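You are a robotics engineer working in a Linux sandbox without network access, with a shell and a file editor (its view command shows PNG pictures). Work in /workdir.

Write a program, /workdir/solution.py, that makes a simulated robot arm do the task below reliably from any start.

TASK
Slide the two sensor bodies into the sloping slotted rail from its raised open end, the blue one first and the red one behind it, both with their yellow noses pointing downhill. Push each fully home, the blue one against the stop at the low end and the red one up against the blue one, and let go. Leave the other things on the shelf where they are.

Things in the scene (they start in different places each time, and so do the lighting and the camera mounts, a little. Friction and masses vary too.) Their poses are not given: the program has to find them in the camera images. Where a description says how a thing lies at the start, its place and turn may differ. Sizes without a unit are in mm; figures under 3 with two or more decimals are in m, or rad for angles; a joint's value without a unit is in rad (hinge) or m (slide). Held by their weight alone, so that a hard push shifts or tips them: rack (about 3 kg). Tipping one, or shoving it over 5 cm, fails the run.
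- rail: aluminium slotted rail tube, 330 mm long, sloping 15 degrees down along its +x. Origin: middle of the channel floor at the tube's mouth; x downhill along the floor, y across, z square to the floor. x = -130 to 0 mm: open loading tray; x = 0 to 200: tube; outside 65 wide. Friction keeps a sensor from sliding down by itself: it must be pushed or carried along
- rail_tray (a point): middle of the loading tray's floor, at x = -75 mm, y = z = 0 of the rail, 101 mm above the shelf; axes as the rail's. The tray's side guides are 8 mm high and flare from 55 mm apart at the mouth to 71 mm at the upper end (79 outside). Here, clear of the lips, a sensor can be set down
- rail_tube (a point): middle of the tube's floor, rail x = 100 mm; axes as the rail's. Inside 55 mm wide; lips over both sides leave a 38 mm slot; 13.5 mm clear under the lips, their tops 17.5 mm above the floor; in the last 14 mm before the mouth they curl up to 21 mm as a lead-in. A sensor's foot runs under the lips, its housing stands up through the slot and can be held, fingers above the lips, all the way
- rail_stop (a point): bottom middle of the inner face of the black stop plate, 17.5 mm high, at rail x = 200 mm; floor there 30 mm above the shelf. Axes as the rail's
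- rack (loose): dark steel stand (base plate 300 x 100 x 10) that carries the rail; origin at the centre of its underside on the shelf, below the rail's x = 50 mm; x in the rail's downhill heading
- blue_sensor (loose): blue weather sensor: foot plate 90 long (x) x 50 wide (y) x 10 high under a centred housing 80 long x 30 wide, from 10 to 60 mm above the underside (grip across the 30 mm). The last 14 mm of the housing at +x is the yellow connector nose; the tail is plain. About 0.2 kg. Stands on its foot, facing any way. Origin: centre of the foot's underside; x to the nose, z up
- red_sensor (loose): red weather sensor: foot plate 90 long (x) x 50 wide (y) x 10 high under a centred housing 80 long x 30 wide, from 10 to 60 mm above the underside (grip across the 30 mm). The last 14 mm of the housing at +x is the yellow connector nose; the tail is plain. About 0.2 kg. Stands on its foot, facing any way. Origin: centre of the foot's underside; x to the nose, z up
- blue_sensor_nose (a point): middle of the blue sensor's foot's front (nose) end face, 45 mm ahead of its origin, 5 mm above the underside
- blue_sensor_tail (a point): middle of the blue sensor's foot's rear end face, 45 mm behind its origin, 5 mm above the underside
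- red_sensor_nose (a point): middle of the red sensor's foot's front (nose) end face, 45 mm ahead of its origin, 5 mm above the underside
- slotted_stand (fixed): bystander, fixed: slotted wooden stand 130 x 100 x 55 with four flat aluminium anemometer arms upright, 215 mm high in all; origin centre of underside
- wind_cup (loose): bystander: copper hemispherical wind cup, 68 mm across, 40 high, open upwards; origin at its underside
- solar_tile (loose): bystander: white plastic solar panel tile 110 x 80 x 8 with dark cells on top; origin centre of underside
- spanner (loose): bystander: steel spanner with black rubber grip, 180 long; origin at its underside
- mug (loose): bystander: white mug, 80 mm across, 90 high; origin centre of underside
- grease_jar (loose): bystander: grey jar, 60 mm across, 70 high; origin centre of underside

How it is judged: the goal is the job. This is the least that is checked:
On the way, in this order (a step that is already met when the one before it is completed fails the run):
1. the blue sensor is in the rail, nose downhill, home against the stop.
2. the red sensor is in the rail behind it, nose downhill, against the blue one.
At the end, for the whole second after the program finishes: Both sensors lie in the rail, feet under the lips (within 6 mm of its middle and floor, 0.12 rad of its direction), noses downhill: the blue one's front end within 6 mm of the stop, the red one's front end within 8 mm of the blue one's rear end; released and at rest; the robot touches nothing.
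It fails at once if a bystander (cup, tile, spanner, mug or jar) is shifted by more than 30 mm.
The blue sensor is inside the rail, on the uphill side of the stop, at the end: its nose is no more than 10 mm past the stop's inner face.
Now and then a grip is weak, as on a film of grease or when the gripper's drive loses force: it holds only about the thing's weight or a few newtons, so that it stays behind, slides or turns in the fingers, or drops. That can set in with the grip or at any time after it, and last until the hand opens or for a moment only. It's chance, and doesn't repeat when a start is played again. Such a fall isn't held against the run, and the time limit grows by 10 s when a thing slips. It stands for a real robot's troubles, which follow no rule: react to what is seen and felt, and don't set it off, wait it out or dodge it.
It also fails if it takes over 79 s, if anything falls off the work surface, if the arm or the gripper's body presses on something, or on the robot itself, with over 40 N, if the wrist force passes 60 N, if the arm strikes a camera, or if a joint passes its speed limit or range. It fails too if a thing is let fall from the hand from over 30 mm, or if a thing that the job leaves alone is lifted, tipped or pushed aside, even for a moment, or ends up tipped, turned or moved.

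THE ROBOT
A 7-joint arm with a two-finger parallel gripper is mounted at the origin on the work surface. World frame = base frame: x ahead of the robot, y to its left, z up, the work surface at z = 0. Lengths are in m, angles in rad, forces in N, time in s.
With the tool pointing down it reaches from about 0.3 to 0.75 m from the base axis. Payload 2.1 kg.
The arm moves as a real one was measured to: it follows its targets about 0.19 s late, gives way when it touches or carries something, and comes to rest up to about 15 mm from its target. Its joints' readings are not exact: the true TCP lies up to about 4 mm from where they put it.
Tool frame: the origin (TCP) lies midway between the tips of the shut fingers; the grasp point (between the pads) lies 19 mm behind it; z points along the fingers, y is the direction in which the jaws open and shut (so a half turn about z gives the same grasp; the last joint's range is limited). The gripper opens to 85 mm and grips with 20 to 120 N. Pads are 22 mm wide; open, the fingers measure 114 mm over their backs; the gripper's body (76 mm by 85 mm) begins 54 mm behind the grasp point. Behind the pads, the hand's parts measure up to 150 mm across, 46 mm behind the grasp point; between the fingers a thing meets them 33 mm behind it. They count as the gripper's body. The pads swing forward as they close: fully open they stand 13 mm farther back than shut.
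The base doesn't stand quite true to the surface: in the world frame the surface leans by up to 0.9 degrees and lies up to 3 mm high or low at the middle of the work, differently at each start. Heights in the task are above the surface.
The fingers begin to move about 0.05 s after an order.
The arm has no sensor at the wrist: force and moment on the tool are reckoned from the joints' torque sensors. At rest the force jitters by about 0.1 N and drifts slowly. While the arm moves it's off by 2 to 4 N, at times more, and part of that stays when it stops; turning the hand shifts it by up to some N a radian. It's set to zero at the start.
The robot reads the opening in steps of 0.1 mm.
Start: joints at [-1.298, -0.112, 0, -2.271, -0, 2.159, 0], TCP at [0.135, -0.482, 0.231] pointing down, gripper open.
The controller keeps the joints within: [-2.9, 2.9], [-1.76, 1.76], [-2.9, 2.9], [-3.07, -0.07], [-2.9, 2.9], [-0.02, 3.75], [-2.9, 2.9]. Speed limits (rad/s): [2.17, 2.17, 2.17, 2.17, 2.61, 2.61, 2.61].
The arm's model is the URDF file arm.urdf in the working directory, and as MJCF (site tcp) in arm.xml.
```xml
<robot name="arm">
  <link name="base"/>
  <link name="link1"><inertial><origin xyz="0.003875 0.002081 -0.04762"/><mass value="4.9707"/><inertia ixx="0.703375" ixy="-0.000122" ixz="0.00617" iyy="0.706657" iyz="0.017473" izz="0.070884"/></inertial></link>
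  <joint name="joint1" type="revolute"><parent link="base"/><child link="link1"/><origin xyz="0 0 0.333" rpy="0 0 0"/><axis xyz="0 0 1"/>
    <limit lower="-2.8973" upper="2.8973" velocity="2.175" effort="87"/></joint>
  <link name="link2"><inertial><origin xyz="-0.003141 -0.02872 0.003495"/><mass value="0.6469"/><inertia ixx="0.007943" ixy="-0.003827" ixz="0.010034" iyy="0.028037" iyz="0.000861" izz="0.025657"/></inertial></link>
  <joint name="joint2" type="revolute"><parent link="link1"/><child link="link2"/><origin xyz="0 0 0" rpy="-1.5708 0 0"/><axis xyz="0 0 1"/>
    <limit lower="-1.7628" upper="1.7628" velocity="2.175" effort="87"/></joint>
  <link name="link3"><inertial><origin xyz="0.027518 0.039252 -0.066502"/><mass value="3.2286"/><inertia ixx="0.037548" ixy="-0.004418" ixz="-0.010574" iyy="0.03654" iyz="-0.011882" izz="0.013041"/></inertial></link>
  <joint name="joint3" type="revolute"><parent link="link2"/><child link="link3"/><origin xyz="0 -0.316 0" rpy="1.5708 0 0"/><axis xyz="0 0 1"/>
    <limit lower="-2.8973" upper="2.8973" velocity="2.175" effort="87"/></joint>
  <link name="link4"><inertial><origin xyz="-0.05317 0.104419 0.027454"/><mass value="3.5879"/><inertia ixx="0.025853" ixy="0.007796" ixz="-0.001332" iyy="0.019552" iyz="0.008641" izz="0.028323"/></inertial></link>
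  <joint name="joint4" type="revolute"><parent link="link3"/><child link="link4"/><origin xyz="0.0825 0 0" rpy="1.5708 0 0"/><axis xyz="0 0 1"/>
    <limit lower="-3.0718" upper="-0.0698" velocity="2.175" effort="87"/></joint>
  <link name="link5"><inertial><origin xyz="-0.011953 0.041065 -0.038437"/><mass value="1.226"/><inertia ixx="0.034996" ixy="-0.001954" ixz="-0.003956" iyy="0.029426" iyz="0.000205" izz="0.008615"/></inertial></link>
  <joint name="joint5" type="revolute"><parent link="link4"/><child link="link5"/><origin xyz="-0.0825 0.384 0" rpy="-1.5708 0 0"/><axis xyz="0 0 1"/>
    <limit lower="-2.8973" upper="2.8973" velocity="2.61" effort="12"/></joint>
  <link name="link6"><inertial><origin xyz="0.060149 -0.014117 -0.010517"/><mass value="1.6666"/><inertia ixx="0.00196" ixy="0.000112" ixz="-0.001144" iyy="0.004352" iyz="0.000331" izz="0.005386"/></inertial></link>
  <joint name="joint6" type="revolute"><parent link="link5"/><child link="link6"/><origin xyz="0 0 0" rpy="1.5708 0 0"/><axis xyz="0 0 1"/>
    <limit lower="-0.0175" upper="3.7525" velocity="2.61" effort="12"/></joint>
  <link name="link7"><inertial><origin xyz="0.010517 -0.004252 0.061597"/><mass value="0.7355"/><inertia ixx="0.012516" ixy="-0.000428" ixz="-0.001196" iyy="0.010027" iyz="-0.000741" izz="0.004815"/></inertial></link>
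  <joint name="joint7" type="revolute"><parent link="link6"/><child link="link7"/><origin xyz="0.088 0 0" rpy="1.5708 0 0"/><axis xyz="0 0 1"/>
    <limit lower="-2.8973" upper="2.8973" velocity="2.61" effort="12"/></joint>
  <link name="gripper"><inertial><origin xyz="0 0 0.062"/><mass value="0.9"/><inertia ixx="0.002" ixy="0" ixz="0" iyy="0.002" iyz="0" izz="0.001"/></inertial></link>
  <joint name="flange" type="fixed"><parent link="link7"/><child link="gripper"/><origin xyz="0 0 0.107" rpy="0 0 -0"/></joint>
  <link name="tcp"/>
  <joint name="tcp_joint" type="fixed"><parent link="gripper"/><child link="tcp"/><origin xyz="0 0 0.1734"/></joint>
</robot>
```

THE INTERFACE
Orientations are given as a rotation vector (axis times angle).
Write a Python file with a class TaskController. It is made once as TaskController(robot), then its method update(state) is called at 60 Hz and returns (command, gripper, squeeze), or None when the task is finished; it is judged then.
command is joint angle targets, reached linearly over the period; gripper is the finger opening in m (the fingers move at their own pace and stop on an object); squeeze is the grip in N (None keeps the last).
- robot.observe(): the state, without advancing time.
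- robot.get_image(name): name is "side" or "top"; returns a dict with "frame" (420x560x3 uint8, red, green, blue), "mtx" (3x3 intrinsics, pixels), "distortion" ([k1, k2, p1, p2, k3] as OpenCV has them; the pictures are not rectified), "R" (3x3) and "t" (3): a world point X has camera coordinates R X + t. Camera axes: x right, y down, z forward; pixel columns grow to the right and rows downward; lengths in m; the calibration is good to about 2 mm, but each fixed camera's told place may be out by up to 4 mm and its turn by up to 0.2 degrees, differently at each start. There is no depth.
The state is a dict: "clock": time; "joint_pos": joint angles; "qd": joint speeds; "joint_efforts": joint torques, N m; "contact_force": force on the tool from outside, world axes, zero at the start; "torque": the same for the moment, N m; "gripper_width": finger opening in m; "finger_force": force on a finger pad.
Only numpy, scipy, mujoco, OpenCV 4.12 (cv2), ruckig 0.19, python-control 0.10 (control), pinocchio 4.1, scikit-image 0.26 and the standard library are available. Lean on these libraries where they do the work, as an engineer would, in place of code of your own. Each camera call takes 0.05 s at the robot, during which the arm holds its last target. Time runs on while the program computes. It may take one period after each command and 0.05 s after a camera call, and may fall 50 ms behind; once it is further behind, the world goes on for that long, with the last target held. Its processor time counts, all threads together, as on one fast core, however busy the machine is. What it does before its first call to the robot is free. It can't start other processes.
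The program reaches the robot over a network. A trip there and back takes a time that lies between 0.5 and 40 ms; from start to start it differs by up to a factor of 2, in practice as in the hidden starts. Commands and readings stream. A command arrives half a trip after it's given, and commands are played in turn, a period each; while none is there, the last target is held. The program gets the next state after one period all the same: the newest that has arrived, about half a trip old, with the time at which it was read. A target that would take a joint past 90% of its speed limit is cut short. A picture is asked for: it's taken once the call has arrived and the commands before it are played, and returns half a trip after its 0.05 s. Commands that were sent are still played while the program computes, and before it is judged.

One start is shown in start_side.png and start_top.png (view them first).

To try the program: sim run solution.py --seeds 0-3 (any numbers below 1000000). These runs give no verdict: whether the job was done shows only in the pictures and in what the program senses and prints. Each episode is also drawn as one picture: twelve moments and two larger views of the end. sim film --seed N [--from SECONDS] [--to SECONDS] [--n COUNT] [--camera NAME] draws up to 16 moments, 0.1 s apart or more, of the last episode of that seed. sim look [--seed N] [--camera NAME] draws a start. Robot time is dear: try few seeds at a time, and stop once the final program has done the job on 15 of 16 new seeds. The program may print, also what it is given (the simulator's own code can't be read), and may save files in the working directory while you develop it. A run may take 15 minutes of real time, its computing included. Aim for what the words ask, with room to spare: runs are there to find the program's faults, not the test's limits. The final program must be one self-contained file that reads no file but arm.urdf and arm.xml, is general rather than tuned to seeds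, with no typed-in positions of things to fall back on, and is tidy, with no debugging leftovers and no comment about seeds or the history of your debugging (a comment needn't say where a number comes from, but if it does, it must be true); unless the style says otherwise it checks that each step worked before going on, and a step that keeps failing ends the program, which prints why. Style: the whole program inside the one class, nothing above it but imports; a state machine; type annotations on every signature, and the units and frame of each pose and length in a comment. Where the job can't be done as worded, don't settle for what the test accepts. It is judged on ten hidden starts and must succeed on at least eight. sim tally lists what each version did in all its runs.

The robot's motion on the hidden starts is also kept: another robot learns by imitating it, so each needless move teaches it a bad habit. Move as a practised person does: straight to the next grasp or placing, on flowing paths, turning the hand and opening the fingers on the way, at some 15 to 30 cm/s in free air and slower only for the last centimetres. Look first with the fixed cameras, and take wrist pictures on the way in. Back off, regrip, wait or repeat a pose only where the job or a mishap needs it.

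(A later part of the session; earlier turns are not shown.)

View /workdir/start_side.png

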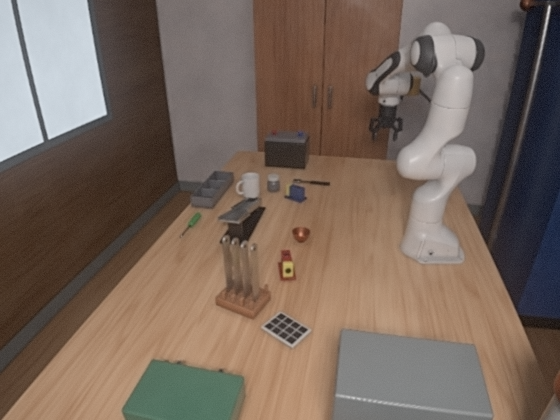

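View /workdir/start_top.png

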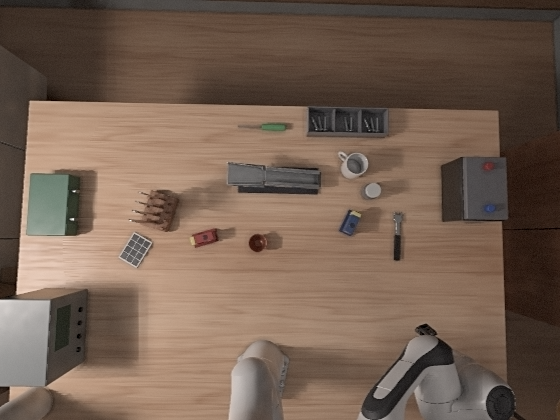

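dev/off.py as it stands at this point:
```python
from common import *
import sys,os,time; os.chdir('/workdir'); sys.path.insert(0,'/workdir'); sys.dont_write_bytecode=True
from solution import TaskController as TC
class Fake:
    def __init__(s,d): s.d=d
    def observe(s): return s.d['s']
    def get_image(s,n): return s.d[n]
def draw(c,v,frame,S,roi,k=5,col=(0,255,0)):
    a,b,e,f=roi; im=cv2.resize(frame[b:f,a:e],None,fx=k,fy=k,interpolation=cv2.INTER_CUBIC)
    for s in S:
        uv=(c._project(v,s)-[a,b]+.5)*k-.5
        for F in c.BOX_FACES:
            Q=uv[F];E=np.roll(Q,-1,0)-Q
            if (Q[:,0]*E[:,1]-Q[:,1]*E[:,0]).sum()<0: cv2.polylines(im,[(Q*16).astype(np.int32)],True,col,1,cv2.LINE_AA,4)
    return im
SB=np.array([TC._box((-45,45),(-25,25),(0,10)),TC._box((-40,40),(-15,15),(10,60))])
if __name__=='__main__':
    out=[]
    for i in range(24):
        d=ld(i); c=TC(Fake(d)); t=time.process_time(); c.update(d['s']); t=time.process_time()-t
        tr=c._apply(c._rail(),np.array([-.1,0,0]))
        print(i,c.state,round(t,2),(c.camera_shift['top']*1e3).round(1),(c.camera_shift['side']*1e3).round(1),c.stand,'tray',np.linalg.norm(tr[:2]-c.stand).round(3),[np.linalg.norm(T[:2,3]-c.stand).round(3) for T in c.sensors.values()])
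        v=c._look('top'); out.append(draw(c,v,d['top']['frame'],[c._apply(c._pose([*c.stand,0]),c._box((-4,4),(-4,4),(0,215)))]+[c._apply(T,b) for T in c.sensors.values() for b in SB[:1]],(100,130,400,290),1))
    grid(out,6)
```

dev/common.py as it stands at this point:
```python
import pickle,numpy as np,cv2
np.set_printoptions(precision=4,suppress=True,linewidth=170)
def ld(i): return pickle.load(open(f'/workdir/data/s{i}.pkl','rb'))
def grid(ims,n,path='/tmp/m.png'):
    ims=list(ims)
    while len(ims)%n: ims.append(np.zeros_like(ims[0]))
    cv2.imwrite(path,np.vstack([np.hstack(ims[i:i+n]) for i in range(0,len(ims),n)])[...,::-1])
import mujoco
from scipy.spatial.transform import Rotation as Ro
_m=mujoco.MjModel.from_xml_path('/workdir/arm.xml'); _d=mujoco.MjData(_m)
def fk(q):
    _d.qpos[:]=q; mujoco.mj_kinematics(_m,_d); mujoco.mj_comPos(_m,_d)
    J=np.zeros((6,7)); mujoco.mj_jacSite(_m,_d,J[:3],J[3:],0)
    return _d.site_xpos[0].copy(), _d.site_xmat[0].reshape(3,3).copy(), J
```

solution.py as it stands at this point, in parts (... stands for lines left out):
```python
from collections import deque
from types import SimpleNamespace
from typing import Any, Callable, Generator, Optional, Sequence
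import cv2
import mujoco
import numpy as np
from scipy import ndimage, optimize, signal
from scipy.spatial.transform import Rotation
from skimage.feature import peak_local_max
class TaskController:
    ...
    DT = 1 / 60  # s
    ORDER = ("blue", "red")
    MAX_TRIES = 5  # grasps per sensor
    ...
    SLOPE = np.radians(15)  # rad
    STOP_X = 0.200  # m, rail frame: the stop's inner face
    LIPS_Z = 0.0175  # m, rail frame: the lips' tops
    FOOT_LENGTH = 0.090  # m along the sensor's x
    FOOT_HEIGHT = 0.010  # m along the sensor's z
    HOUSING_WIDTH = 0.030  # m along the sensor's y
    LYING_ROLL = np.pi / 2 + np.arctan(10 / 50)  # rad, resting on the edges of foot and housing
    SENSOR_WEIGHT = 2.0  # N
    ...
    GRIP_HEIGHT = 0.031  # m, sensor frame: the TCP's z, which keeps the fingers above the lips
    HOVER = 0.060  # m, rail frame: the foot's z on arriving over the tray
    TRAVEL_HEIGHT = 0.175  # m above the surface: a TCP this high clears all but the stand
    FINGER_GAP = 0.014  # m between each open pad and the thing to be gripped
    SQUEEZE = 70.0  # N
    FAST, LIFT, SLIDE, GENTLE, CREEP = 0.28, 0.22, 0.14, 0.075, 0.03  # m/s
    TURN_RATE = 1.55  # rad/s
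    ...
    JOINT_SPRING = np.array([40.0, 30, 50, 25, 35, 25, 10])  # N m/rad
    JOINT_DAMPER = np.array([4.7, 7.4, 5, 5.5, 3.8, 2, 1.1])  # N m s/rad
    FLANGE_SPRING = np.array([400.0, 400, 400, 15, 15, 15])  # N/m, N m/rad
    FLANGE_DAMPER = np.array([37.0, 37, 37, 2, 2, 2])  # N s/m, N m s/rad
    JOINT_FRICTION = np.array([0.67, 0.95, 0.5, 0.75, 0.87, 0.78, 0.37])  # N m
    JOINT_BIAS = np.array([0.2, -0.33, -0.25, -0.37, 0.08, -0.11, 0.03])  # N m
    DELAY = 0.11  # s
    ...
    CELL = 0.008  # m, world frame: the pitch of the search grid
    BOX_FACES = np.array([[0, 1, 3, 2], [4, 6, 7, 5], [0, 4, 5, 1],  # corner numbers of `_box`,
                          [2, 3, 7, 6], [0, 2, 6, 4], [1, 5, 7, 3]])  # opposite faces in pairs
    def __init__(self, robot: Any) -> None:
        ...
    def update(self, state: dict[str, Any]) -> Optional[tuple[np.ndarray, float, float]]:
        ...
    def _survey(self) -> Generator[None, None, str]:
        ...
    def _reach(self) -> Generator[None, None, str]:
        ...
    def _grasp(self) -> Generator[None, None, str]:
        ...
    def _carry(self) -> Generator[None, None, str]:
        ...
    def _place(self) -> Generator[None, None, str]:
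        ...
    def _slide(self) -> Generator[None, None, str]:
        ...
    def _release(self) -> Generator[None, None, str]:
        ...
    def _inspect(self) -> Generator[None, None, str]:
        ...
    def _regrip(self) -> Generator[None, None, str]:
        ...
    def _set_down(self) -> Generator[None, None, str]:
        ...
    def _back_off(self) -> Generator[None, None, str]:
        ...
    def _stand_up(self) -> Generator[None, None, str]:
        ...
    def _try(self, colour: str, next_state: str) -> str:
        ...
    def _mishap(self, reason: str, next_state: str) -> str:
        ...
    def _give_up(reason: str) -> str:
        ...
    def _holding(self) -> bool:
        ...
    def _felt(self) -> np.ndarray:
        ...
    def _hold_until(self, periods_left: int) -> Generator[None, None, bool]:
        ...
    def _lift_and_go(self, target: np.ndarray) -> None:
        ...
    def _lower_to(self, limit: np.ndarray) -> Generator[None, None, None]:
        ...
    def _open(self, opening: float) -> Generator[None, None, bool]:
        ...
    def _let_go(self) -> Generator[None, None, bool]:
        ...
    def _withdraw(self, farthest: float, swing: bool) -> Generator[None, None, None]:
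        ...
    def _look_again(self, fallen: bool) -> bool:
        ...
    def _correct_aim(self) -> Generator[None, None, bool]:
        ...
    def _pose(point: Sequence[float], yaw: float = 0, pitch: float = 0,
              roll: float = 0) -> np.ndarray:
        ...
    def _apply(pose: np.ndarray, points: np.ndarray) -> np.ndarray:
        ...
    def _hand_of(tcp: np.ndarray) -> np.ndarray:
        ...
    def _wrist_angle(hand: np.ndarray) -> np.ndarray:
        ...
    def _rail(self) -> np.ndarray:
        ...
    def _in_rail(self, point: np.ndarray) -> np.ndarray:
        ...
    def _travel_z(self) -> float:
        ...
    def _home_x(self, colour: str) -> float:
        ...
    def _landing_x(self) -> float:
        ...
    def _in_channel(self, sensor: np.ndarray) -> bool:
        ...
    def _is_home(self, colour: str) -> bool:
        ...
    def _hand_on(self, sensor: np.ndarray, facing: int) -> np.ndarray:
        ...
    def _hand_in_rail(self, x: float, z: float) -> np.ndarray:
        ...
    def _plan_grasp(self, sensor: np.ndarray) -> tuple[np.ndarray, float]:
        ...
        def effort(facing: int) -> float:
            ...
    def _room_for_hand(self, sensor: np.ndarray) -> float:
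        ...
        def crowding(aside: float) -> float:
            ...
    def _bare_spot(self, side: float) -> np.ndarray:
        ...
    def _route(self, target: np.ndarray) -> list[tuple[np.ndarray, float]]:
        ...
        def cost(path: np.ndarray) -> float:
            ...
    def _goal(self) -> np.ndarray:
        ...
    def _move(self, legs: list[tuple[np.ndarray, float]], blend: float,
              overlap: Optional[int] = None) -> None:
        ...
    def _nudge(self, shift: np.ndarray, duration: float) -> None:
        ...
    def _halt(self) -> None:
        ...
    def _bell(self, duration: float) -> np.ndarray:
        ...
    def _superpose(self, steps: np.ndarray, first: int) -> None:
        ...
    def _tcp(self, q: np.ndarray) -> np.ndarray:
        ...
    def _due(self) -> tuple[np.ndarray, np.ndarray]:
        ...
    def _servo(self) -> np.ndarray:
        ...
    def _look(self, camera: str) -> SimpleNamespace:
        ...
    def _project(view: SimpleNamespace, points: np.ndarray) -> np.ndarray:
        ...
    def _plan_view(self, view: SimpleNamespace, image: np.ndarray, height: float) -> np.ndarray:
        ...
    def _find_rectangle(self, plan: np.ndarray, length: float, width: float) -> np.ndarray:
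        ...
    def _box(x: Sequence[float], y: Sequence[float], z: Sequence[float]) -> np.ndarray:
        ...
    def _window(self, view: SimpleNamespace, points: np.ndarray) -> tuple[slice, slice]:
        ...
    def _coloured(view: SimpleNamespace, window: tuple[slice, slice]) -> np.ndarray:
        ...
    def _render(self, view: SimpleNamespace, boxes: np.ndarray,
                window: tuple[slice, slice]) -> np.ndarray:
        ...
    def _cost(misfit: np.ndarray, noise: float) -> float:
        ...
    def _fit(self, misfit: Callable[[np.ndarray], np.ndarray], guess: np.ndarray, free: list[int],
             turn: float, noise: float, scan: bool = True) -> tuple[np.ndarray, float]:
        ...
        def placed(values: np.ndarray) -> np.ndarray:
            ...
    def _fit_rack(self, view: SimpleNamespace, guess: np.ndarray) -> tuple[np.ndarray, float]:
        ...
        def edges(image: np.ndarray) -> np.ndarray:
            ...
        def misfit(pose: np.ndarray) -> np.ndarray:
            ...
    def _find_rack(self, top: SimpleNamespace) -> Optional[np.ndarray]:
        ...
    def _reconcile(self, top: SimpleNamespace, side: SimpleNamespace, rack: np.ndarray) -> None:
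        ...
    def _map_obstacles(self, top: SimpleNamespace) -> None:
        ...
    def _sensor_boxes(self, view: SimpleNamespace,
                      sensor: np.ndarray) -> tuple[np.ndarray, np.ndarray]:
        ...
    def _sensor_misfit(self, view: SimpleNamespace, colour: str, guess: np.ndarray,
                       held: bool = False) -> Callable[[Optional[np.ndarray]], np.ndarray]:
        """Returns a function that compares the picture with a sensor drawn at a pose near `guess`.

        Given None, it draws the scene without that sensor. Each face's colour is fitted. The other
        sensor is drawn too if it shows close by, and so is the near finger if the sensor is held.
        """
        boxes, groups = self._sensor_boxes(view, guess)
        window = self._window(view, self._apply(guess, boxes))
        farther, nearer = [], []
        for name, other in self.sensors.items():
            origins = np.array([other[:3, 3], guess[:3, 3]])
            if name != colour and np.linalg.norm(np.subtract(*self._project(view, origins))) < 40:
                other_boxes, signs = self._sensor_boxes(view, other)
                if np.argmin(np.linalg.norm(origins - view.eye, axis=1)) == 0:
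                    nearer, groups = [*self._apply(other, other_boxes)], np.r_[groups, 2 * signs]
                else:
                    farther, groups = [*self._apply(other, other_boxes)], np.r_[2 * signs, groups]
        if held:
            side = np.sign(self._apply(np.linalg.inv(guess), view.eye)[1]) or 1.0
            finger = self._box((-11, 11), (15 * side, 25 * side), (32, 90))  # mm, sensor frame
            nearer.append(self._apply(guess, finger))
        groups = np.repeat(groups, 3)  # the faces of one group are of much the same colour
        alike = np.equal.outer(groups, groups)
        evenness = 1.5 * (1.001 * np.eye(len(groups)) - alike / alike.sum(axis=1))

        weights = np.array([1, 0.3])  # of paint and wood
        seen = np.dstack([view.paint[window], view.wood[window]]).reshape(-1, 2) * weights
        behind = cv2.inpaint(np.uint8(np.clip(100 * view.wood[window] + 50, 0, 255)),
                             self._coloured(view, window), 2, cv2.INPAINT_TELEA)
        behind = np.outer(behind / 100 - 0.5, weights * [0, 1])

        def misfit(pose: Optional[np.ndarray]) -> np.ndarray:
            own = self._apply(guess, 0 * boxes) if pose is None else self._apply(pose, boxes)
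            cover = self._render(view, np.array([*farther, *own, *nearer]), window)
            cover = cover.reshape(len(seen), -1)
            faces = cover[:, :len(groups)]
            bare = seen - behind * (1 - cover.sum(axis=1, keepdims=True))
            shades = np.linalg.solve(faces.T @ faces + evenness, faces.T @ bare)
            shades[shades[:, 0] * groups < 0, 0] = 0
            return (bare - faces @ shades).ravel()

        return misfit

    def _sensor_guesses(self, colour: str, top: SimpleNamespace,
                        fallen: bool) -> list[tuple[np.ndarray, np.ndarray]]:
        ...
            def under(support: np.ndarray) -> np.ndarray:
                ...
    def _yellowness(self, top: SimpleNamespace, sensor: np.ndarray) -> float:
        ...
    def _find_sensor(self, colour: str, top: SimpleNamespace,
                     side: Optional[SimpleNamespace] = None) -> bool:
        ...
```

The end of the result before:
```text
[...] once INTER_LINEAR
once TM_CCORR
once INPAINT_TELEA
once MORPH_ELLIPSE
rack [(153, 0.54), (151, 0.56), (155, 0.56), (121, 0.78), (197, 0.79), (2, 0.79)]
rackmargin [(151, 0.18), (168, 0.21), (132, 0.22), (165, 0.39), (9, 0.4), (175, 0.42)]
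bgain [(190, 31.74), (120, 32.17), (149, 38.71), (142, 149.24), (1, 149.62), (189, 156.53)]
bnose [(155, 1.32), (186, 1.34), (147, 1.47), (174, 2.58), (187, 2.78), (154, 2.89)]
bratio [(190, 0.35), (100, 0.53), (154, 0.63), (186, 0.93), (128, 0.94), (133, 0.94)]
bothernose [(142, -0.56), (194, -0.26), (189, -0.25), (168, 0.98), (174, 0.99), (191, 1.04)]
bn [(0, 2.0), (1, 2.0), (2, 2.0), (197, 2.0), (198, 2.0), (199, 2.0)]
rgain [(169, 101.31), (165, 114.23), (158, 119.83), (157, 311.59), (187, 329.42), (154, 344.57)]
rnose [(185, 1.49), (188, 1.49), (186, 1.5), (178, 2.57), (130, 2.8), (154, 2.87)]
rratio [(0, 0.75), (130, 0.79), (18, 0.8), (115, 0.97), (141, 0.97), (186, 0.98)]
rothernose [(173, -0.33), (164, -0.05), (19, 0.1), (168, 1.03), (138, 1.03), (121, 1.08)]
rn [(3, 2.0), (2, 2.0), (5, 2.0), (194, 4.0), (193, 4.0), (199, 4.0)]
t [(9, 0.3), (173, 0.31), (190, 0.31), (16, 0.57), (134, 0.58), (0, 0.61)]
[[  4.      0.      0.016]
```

```bash
cd /workdir && sim run solution.py --seeds 1000-1003
```

```text
seed 1000: ran (23.01 s, 0.62 s of it while the program computed)
  peaks (forces smoothed over 0.04 s; joint_speed as a share of its limit): {'wrist_N': 12.18, 'joint_speed': 0.59}
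  printed:
    Both sensors are home.
seed 1001: ran (26.42 s, 0.66 s of it while the program computed)
  peaks (forces smoothed over 0.04 s; joint_speed as a share of its limit): {'wrist_N': 7.64, 'joint_speed': 0.65}
  printed:
    6.0 s, blue sensor: it has shifted in the fingers.
    Both sensors are home.
seed 1002: ran (23.48 s, 0.53 s of it while the program computed)
  peaks (forces smoothed over 0.04 s; joint_speed as a share of its limit): {'wrist_N': 7.28, 'joint_speed': 0.53}
  printed:
    Both sensors are home.
seed 1003: ran (23.47 s, 0.48 s of it while the program computed)
  peaks (forces smoothed over 0.04 s; joint_speed as a share of its limit): {'wrist_N': 6.4, 'joint_speed': 0.58}
  printed:
    Both sensors are home.
seed 1000 drawn, picture: /workdir/pics/film_55_1000.png
seed 1001 drawn, picture: /workdir/pics/film_55_1001.png
seed 1002 drawn, picture: /workdir/pics/film_55_1002.png
seed 1003 drawn, picture: /workdir/pics/film_55_1003.png
4 run
```

```bash
cd /workdir && cat > dev/ends.py <<'EOF'
import sys,glob,cv2,numpy as np,os
out=[]
for s in sys.argv[1:]:
    f=max(glob.glob(f'/workdir/pics/film_*_{s}.png'),key=os.path.getmtime); im=cv2.imread(f)
    t=cv2.resize(im[675+135:675+275,150:420],None,fx=3.2,fy=3.2,interpolation=cv2.INTER_CUBIC); cv2.putText(t,s,(8,28),0,.9,(0,255,255),2); out.append(t)
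while len(out)%2: out.append(out[0]*0)
cv2.imwrite('/tmp/m.png',np.vstack([np.hstack(out[i:i+2]) for i in range(0,len(out),2)]))
EOF
python dev/ends.py 1000 1001 1002 1003; sim film --seed 1001 --from 3.2 --to 9.2 --n 16 --camera side
```

View /tmp/m.png

View /workdir/pics/film_55_1001.png

```text
picture: /workdir/pics/part_6_1001.png
```

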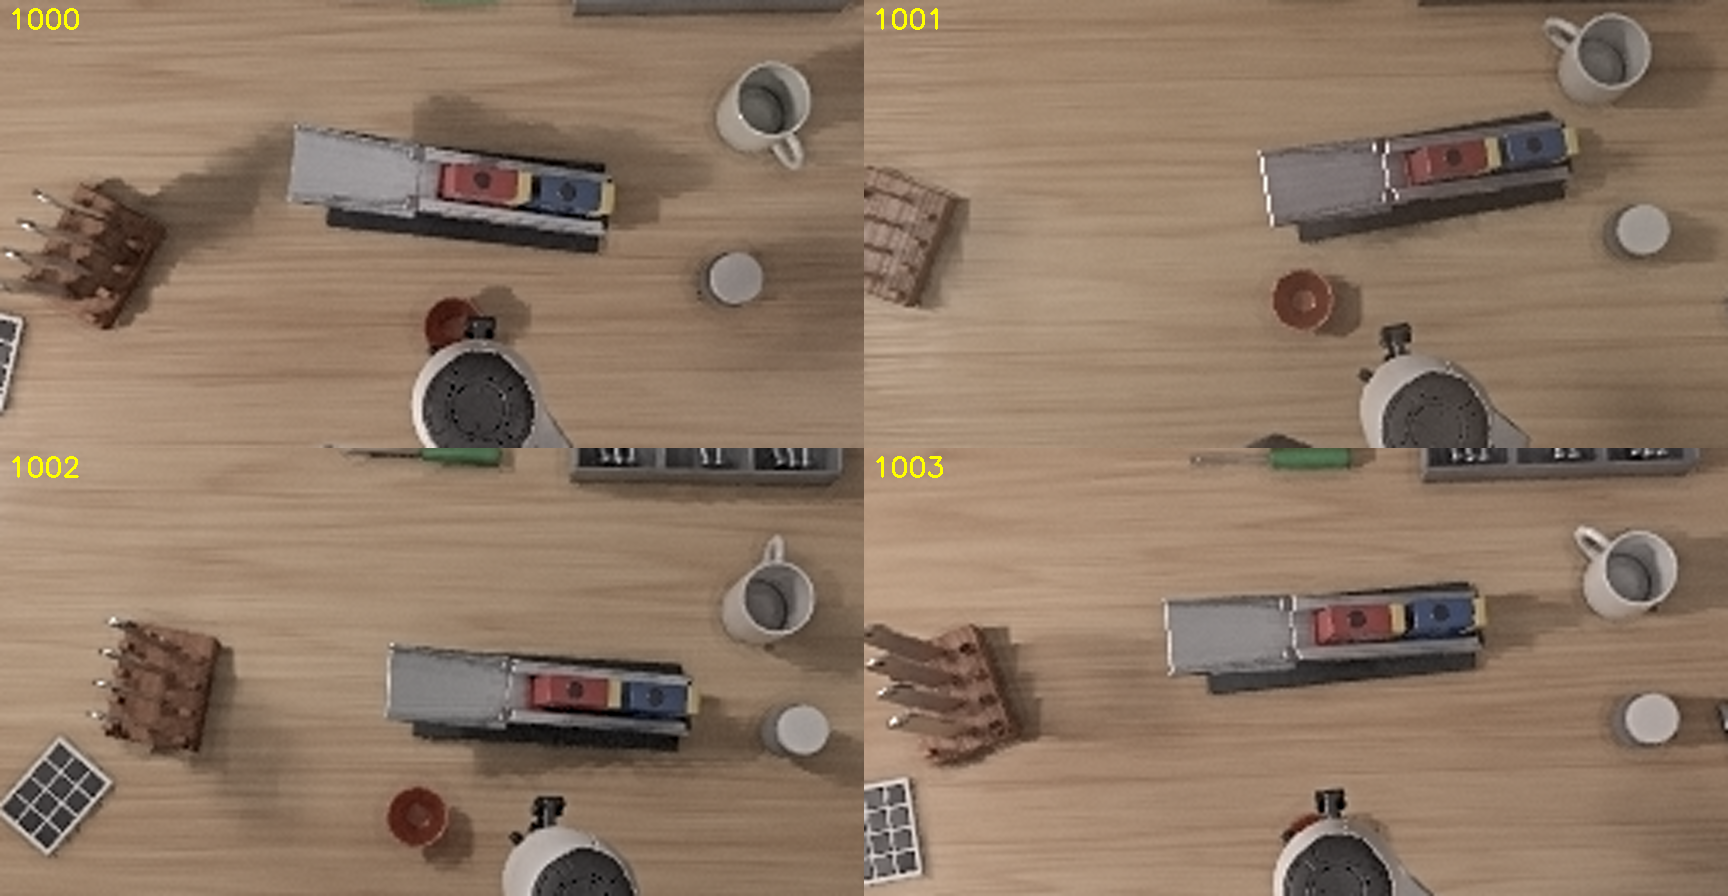

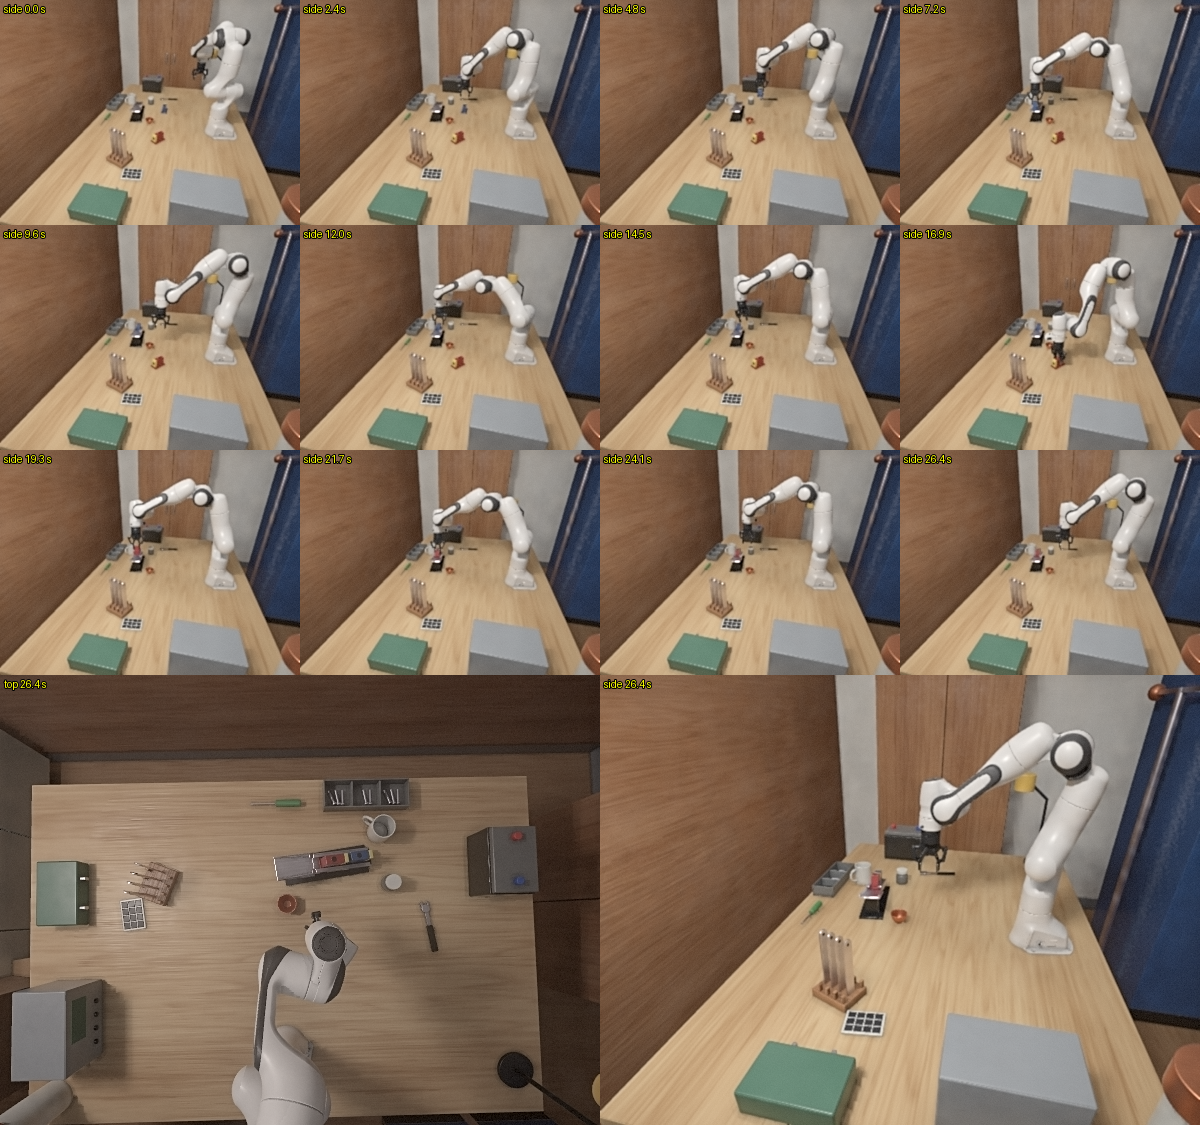

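```bash
cd /workdir && sim run dev/wrap.py --seeds 1001
```

```text
seed 1001: ran (26.41 s, 0.72 s of it while the program computed)
  peaks (forces smoothed over 0.04 s; joint_speed as a share of its limit): {'wrist_N': 7.6, 'joint_speed': 0.65}
  printed:
    6.0 s, blue sensor: it has shifted in the fingers.
    Both sensors are home.
    4605dd survey@0.0 reach@0.5 grasp@3.2 carry@3.5 place@5.5 aim[ 1.4 -8.1]! set_down@6.0 inspect@7.6 reach@9.4 grasp@12.0 slide@12.3 release@12.7 reach@13.0 grasp@16.8 carry@17.0 place@19.1 aim[2.5 0.2] slide@20.1 release@22.6 inspect@22.9 done@24.8
    blue [-3.8  2.1  0. ] red [-3.7  1.   0. ] 
seed 1001 drawn, picture: /workdir/pics/film_56_1001.png
1 run
```

```bash
cd /workdir/dev && cat > held3.py <<'EOF'
from off import *
import glob
def analyse(D,I):
    c=TC(Fake({'s':I['s'],'side':I['im']})); c.camera_shift=D['shift']; c.rack=D['rack']; c.colour=I['colour']; c.facing=I['facing']
    if c.colour=='red': c.sensors['blue']=c._rail()@c._pose([.155,0,0])
    side=c._look('side'); q=c.now['joint_pos']-.05*c.now['qd']
    pads=c._tcp(q)@c._pose([0,0,-.015],np.pi*(c.facing<0),0,np.pi); inp=c._pose([0,0,-.015-c.GRIP_HEIGHT])
    m=c._sensor_misfit(side,c.colour,pads@inp,held=True)
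    st,co=c._fit(lambda p:m(p@inp),pads,[1,2],.03,.1); fr,fc=c._fit(lambda p:m(p@inp),st@c._pose([0,0,0],0,-c.SLOPE/2),[1,2,4],.03,.1,scan=False)
    aim=c._in_rail(st[:3,3])-c._in_rail(pads[:3,3])
    return c,side,pads@inp,st@inp,fr@inp,(co/c._cost(m(None),.1),*aim[1:]*1e3,np.degrees(fr[:3,0]@st[:3,2]),fc/co)
if __name__=='__main__':
    out=[]
    fs=[f'data/run_{h}.pkl' for h in sys.argv[1:]] or sorted(glob.glob('data/run_*.pkl'),key=os.path.getmtime)
    for f in fs:
        D=pickle.load(open(f,'rb'))
        if 'shift' not in D: print('old',f); continue
        for I in D['ims']:
            if I.get('state')!='place': continue
            c,v,a,b,e,r=analyse(D,I); print(f[9:15],I['colour'],np.round(r,2))
            u=c._project(v,a[:3,3][None]+[0,0,.03])[0].astype(int); roi=(u[0]-22,u[1]-24,u[0]+22,u[1]+24)
            out+=[draw(c,v,I['im']['frame'],[],roi,8)]+[draw(c,v,I['im']['frame'],[c._apply(T,x) for x in SB],roi,8) for T in (a,b,e)]
    grid(out[-16:],4)
EOF
OMP_NUM_THREADS=1 python held3.py | grep -v old; OMP_NUM_THREADS=1 python held3.py 4605dd >/dev/null
```

View /tmp/m.png

```text
4660eb blue [ 0.15 -0.18 -4.69  2.5   1.  ]
4660eb red [ 0.16 -0.3  -7.8   1.5   0.99]
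cc1451 blue [ 0.3   3.43 -6.48  0.84  1.  ]
cc1451 red [ 0.21  1.98 -1.56 -0.64  1.  ]
ee5061 blue [ 0.14 -1.17 -3.39  1.58  0.99]
ee5061 red [ 0.09 -0.43 -3.82  2.41  0.98]
69b2a8 blue [ 0.11  0.88 -4.55  0.59  1.  ]
69b2a8 red [ 0.08 -0.73  2.79 -1.15  0.99]
aa620d blue [ 0.08  0.6  -7.07  1.31  1.  ]
aa620d red [ 0.07 -0.69 -0.38 -0.05  1.  ]
dbedc3 blue [ 0.08 -2.    2.18 -0.5   1.  ]
dbedc3 red [ 0.08 -2.14 -1.21  0.21  1.  ]
17490b blue [ 0.21 -1.89 -3.2  -1.5   0.99]
17490b red [ 0.13 -3.81 -2.27 -0.85  1.  ]
456808 blue [ 0.08 -2.42  0.63  0.76  1.  ]
456808 red [ 0.06 -2.77  0.83 -1.74  0.99]
99d673 blue [ 0.11 -0.01 -0.3  -0.87  1.  ]
99d673 red [ 0.08 -1.68 -4.69 -1.26  0.99]
7a3e4d blue [ 0.09  1.14 -6.5   3.45  0.96]
7a3e4d red [ 0.09  1.61 -1.94  2.57  0.97]
d6f1e4 blue [ 0.11 -2.57 -6.08  2.56  0.99]
d6f1e4 red [ 0.1  -3.78 -7.56  0.31  1.  ]
0b137b blue [ 0.06 -0.5   0.6   1.94  0.98]
0b137b red [ 0.08 -1.36 -5.34  0.28  1.  ]
9bb0b3 blue [ 0.09 -3.7  -0.59  1.03  1.  ]
9bb0b3 red [ 0.09 -3.48 -6.1  -0.79  1.  ]
01f2fa blue [ 0.43 -2.37 -1.08  0.12  1.  ]
01f2fa red [ 0.25 -1.41 -1.99 -0.67  1.  ]
bca854 blue [ 0.19  4.2  -2.48  0.05  1.  ]
bca854 red [ 0.14 -1.04 -4.65 -0.31  1.  ]
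1c1e9d blue [ 0.17 -2.76 -1.09 -2.33  0.99]
1c1e9d red [ 0.17 -0.31 -7.84 10.2   0.77]
43f9c9 blue [  0.18  -6.57 -18.36   2.85   0.98]
43f9c9 red [ 0.1  -4.6  -4.37 -0.43  1.  ]
481d4c blue [ 0.17  1.57 -0.78  0.84  1.  ]
481d4c red [ 0.18  0.43 -6.5  -0.29  1.  ]
4605dd blue [ 0.21  1.37 -8.1  11.93  0.89]
4605dd red [0.11 2.54 0.26 1.56 0.99]
```

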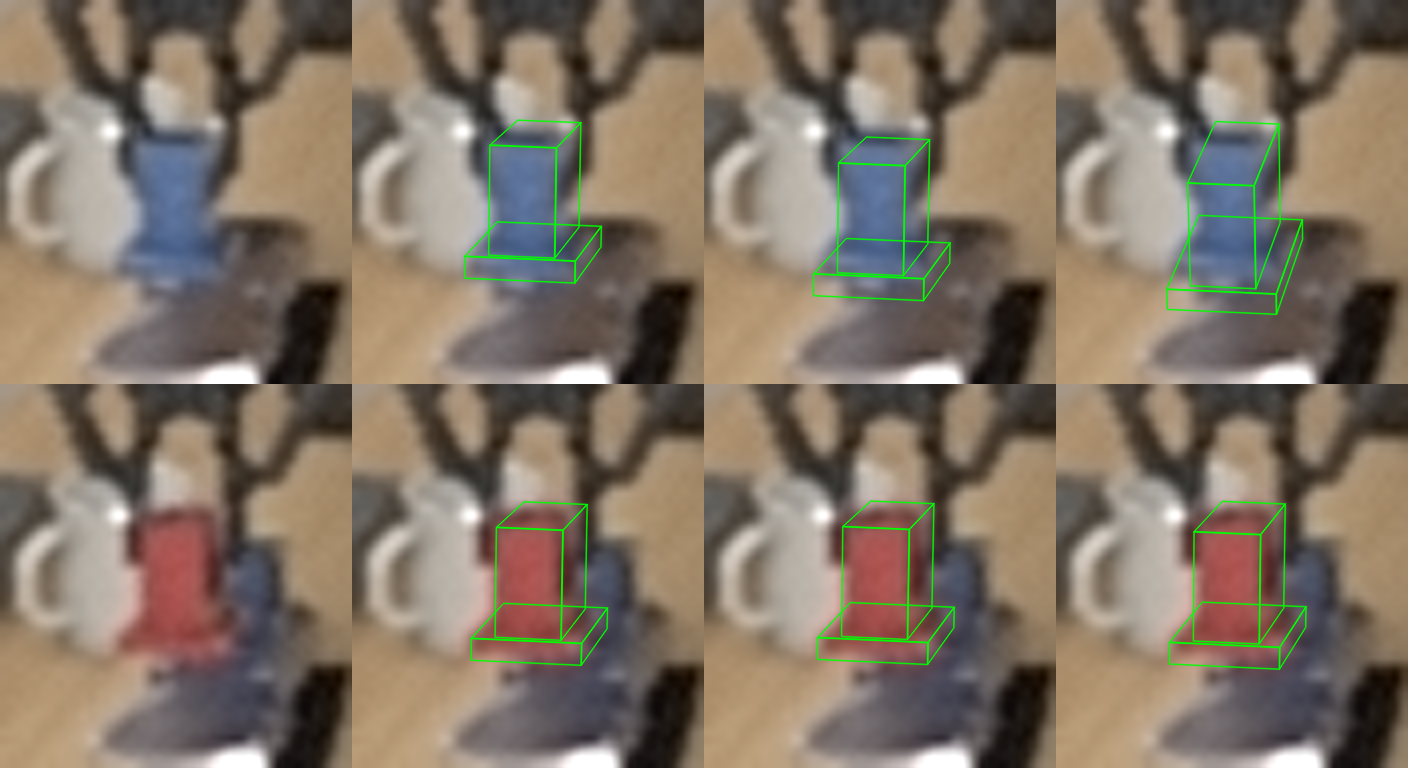

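```bash
cd /workdir/dev && cat > held4.py <<'EOF'
from held3 import *
import matplotlib; matplotlib.use('Agg'); import matplotlib.pyplot as plt
rows=[('4605dd',0),('4605dd',1),('7a3e4d',0),('cc1451',0),('aa620d',0),('d6f1e4',1)]
fig,ax=plt.subplots(4,len(rows),figsize=(18,13))
for k,(h,i) in enumerate(rows):
    D=pickle.load(open(f'data/run_{h}.pkl','rb')); I=[I for I in D['ims'] if I['state']=='place'][i]
    c,v,a,b,e,r=analyse(D,I); w=c._window(v,c._apply(a,SB))
    u=c._project(v,a[:3,3][None]+[0,0,.03])[0].astype(int); roi=(u[0]-20,u[1]-22,u[0]+20,u[1]+22)
    ax[0,k].imshow(draw(c,v,I['im']['frame'],[c._apply(b,x) for x in SB],roi,8)); ax[0,k].set_title(f'{h} {np.round(r,1)}')
    ax[1,k].imshow(v.paint[w],vmin=-.6,vmax=.6,cmap='RdBu_r'); ax[2,k].imshow(v.wood[w],vmin=-1.5,vmax=1.5,cmap='RdBu_r'); ax[3,k].imshow(c._coloured(v,w))
plt.tight_layout(); plt.savefig('/tmp/m.png',dpi=90)
EOF
OMP_NUM_THREADS=1 python held4.py
```

View /tmp/m.png

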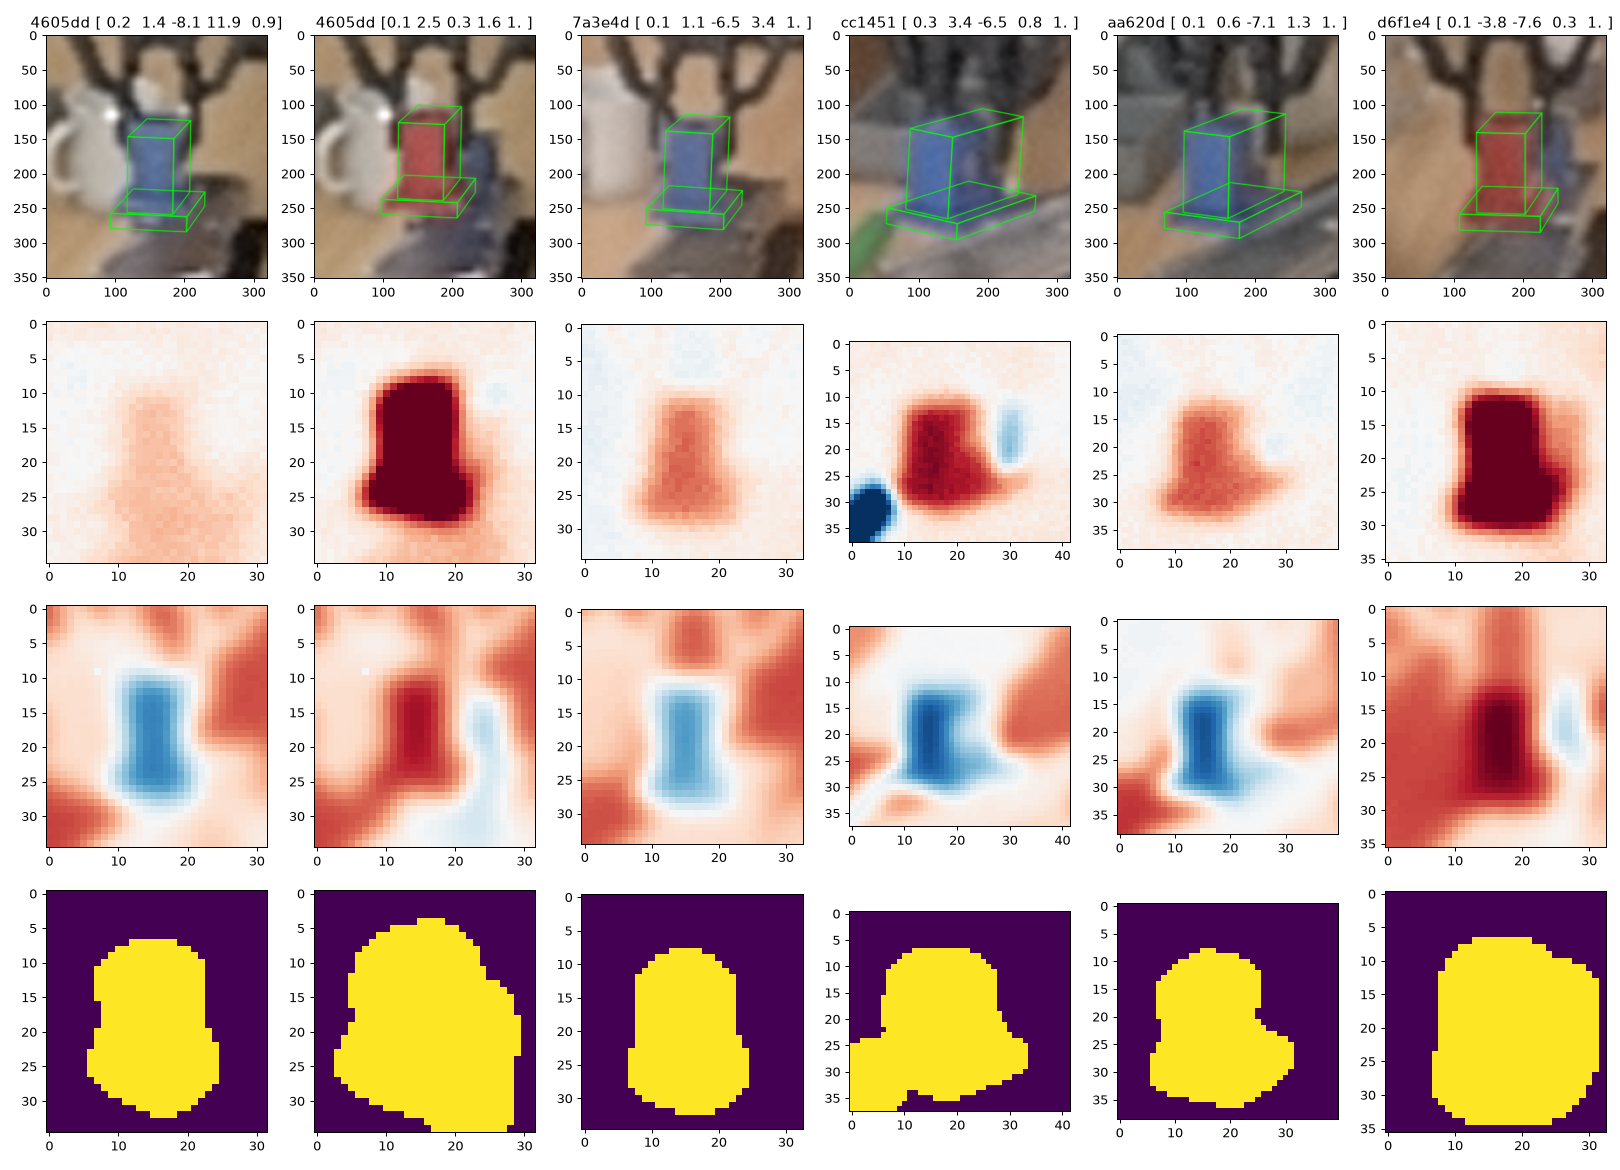

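```bash
cd /workdir/dev && cat > held5.py <<'EOF'
import held3; from held3 import *
src=open('/workdir/solution.py').read()
old=src[src.index("        behind = cv2.inpaint("):src.index("        def misfit(pose: Optional")]
new='''        mask = self._coloured(view, window)
        behind = np.dstack([cv2.inpaint(np.uint8(np.clip(100 * channel[window] + 50, 0, 255)), mask, 2, cv2.INPAINT_TELEA) for channel in (view.paint, view.wood)])
        behind = (behind.reshape(-1, 2) / 100 - 0.495) * weights

'''
W="weights = np.array([1, 0.3])"
V={'now':src,'A':src.replace(old,new),'B':src.replace(W,'weights = np.array([1, 0.6 if colour == "blue" else 0.3])'),'C':src.replace(old,new).replace(W,'weights = np.array([1, 0.5 if colour == "blue" else 0.3])')}
R={k:[] for k in V}; N=[]
Ds=[(f,pickle.load(open(f,'rb'))) for f in sorted(glob.glob('data/run_*.pkl'),key=os.path.getmtime)]
for k,s in V.items():
    ns={}; exec(s,ns); held3.TC=ns['TaskController']
    for f,D in Ds:
        if 'shift' not in D: continue
        for I in D['ims']:
            if I.get('state')=='place':
                R[k].append(analyse(D,I)[-1])
                if k=='now': N.append(f[9:15]+' '+I['colour'][0])
for i,n in enumerate(N): print(n,' | '.join('%.2f %5.1f %5.1f %5.1f %.2f'%R[k][i] for k in V))
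EOF
OMP_NUM_THREADS=1 python held5.py
```

```text
4660eb b 0.15  -0.2  -4.7   2.5 1.00 | 0.07   0.5  -6.4  -1.6 0.99 | 0.13  -0.0  -6.4   1.2 1.01 | 0.09   0.1  -6.5  -2.0 0.98
4660eb r 0.16  -0.3  -7.8   1.5 0.99 | 0.11   0.2  -7.4   1.9 0.98 | 0.16  -0.3  -7.8   1.5 0.99 | 0.11   0.2  -7.4   1.9 0.98
cc1451 b 0.30   3.4  -6.5   0.8 1.00 | 0.30   3.8  -6.5   0.7 1.00 | 0.24   3.3  -6.3  -0.5 1.00 | 0.26   3.6  -6.3  -0.5 1.00
cc1451 r 0.21   2.0  -1.6  -0.6 1.00 | 0.21   2.0  -1.5  -0.7 1.00 | 0.21   2.0  -1.6  -0.6 1.00 | 0.21   2.0  -1.5  -0.7 1.00
ee5061 b 0.14  -1.2  -3.4   1.6 0.99 | 0.05  -2.1  -2.9   1.0 0.99 | 0.11  -2.4  -2.5   1.3 0.99 | 0.05  -2.7  -2.4   1.0 0.99
ee5061 r 0.09  -0.4  -3.8   2.4 0.98 | 0.06  -0.9  -3.8   1.9 0.97 | 0.09  -0.4  -3.8   2.4 0.98 | 0.06  -0.9  -3.8   1.9 0.97
69b2a8 b 0.11   0.9  -4.5   0.6 1.00 | 0.05   0.8  -4.1  -0.3 1.00 | 0.10   0.3  -4.0  -0.2 1.00 | 0.06   0.4  -3.8  -0.6 1.00
69b2a8 r 0.08  -0.7   2.8  -1.2 0.99 | 0.05  -0.7   3.0  -1.5 0.97 | 0.08  -0.7   2.8  -1.2 0.99 | 0.05  -0.7   3.0  -1.5 0.97
aa620d b 0.08   0.6  -7.1   1.3 1.00 | 0.05   0.2  -6.4   0.6 0.99 | 0.08  -0.4  -6.2   0.4 1.00 | 0.06  -0.4  -6.2   0.2 1.00
aa620d r 0.07  -0.7  -0.4  -0.1 1.00 | 0.06  -0.8  -0.3  -0.4 1.00 | 0.07  -0.7  -0.4  -0.1 1.00 | 0.06  -0.8  -0.3  -0.4 1.00
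dbedc3 b 0.08  -2.0   2.2  -0.5 1.00 | 0.04  -2.5   2.4  -1.2 0.98 | 0.07  -2.8   2.6   0.4 1.01 | 0.04  -2.8   2.8  -1.0 0.99
dbedc3 r 0.08  -2.1  -1.2   0.2 1.00 | 0.06  -2.3  -1.0  -0.1 1.00 | 0.08  -2.1  -1.2   0.2 1.00 | 0.06  -2.3  -1.0  -0.1 1.00
17490b b 0.21  -1.9  -3.2  -1.5 0.99 | 0.05  -3.3  -1.5  -2.4 0.96 | 0.17  -3.4  -2.3  -2.0 0.99 | 0.06  -3.6  -1.7  -2.4 0.95
17490b r 0.13  -3.8  -2.3  -0.8 1.00 | 0.06  -4.3  -1.6  -1.1 1.00 | 0.13  -3.8  -2.3  -0.8 1.00 | 0.06  -4.3  -1.6  -1.1 1.00
456808 b 0.08  -2.4   0.6   0.8 1.00 | 0.03  -2.9   0.0   0.8 0.99 | 0.08  -3.1   0.7   1.7 0.99 | 0.04  -3.2   0.5   1.6 0.98
456808 r 0.06  -2.8   0.8  -1.7 0.99 | 0.05  -2.7  -0.6  -2.5 0.97 | 0.06  -2.8   0.8  -1.7 0.99 | 0.05  -2.7  -0.6  -2.5 0.97
99d673 b 0.11  -0.0  -0.3  -0.9 1.00 | 0.05  -0.4  -0.3  -1.1 0.98 | 0.09  -0.6   0.1   0.6 1.00 | 0.06  -0.7   0.0   0.7 1.01
99d673 r 0.08  -1.7  -4.7  -1.3 0.99 | 0.05  -1.9  -5.1  -1.2 1.00 | 0.08  -1.7  -4.7  -1.3 0.99 | 0.05  -1.9  -5.1  -1.2 1.00
7a3e4d b 0.09   1.1  -6.5   3.4 0.96 | 0.06   0.8  -5.4   2.5 0.97 | 0.11   0.5  -5.6   3.0 0.96 | 0.08   0.5  -5.0   3.4 0.96
7a3e4d r 0.09   1.6  -1.9   2.6 0.97 | 0.06   1.6  -1.4   1.7 0.99 | 0.09   1.6  -1.9   2.6 0.97 | 0.06   1.6  -1.4   1.7 0.99
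d6f1e4 b 0.11  -2.6  -6.1   2.6 0.99 | 0.06  -2.9  -5.1   1.2 1.00 | 0.11  -3.0  -5.4   2.4 0.98 | 0.07  -3.1  -5.0   1.7 0.99
d6f1e4 r 0.10  -3.8  -7.6   0.3 1.00 | 0.07  -4.1  -4.9  -0.2 1.00 | 0.10  -3.8  -7.6   0.3 1.00 | 0.07  -4.1  -4.9  -0.2 1.00
0b137b b 0.06  -0.5   0.6   1.9 0.98 | 0.03  -0.7   0.5   1.2 0.99 | 0.06  -0.9   0.8   1.5 0.99 | 0.04  -0.9   0.6   1.2 0.99
0b137b r 0.08  -1.4  -5.3   0.3 1.00 | 0.06  -1.5  -5.2   0.0 1.00 | 0.08  -1.4  -5.3   0.3 1.00 | 0.06  -1.5  -5.2   0.0 1.00
9bb0b3 b 0.09  -3.7  -0.6   1.0 1.00 | 0.07  -4.2   0.9   0.2 1.00 | 0.11  -4.3   0.9   0.6 1.00 | 0.09  -4.4   1.3   0.4 1.00
9bb0b3 r 0.09  -3.5  -6.1  -0.8 1.00 | 0.06  -3.6  -5.2  -0.3 1.00 | 0.09  -3.5  -6.1  -0.8 1.00 | 0.06  -3.6  -5.2  -0.3 1.00
01f2fa b 0.43  -2.4  -1.1   0.1 1.00 | 0.45  -3.0  -1.4  -1.5 1.00 | 0.37  -3.0  -0.7  -1.5 1.00 | 0.39  -3.2  -0.9  -2.0 0.99
01f2fa r 0.25  -1.4  -2.0  -0.7 1.00 | 0.24  -1.5  -2.7  -1.0 1.00 | 0.25  -1.4  -2.0  -0.7 1.00 | 0.24  -1.5  -2.7  -1.0 1.00
bca854 b 0.19   4.2  -2.5   0.0 1.00 | 0.06   2.9  -1.4   1.2 1.01 | 0.17   2.8  -1.6   0.2 1.00 | 0.07   2.6  -1.2   1.5 1.01
bca854 r 0.14  -1.0  -4.6  -0.3 1.00 | 0.06  -1.7  -3.9  -0.5 0.99 | 0.14  -1.0  -4.6  -0.3 1.00 | 0.06  -1.7  -3.9  -0.5 0.99
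1c1e9d b 0.17  -2.8  -1.1  -2.3 0.99 | 0.06  -3.5  -0.4  -3.4 0.94 | 0.15  -3.7  -0.4  -1.7 0.99 | 0.08  -3.9  -0.2  -2.0 0.96
1c1e9d r 0.17  -0.3  -7.8  10.2 0.77 | 0.10  -0.8  -7.3   9.3 0.60 | 0.17  -0.3  -7.8  10.2 0.77 | 0.10  -0.8  -7.3   9.3 0.60
43f9c9 b 0.18  -6.6 -18.4   2.9 0.98 | 0.14  -6.5 -18.7   3.5 0.96 | 0.19  -6.7 -18.2   4.2 0.97 | 0.16  -6.6 -18.5   4.8 0.96
43f9c9 r 0.10  -4.6  -4.4  -0.4 1.00 | 0.09  -4.6  -4.8   0.2 1.00 | 0.10  -4.6  -4.4  -0.4 1.00 | 0.09  -4.6  -4.8   0.2 1.00
481d4c b 0.17   1.6  -0.8   0.8 1.00 | 0.06   1.4  -0.4  -0.2 1.00 | 0.13   1.3  -0.6   0.2 1.00 | 0.07   1.3  -0.4  -0.2 1.00
481d4c r 0.18   0.4  -6.5  -0.3 1.00 | 0.14   0.3  -6.4  -0.4 1.00 | 0.18   0.4  -6.5  -0.3 1.00 | 0.14   0.3  -6.4  -0.4 1.00
4605dd b 0.21   1.4  -8.1  11.9 0.89 | 0.06  -0.1   0.1   1.8 0.97 | 0.17   0.1  -2.0   4.3 0.99 | 0.08  -0.1   0.2   1.9 0.97
4605dd r 0.11   2.5   0.3   1.6 0.99 | 0.06   2.4   0.8   0.5 1.00 | 0.11   2.5   0.3   1.6 0.99 | 0.06   2.4   0.8   0.5 1.00
```

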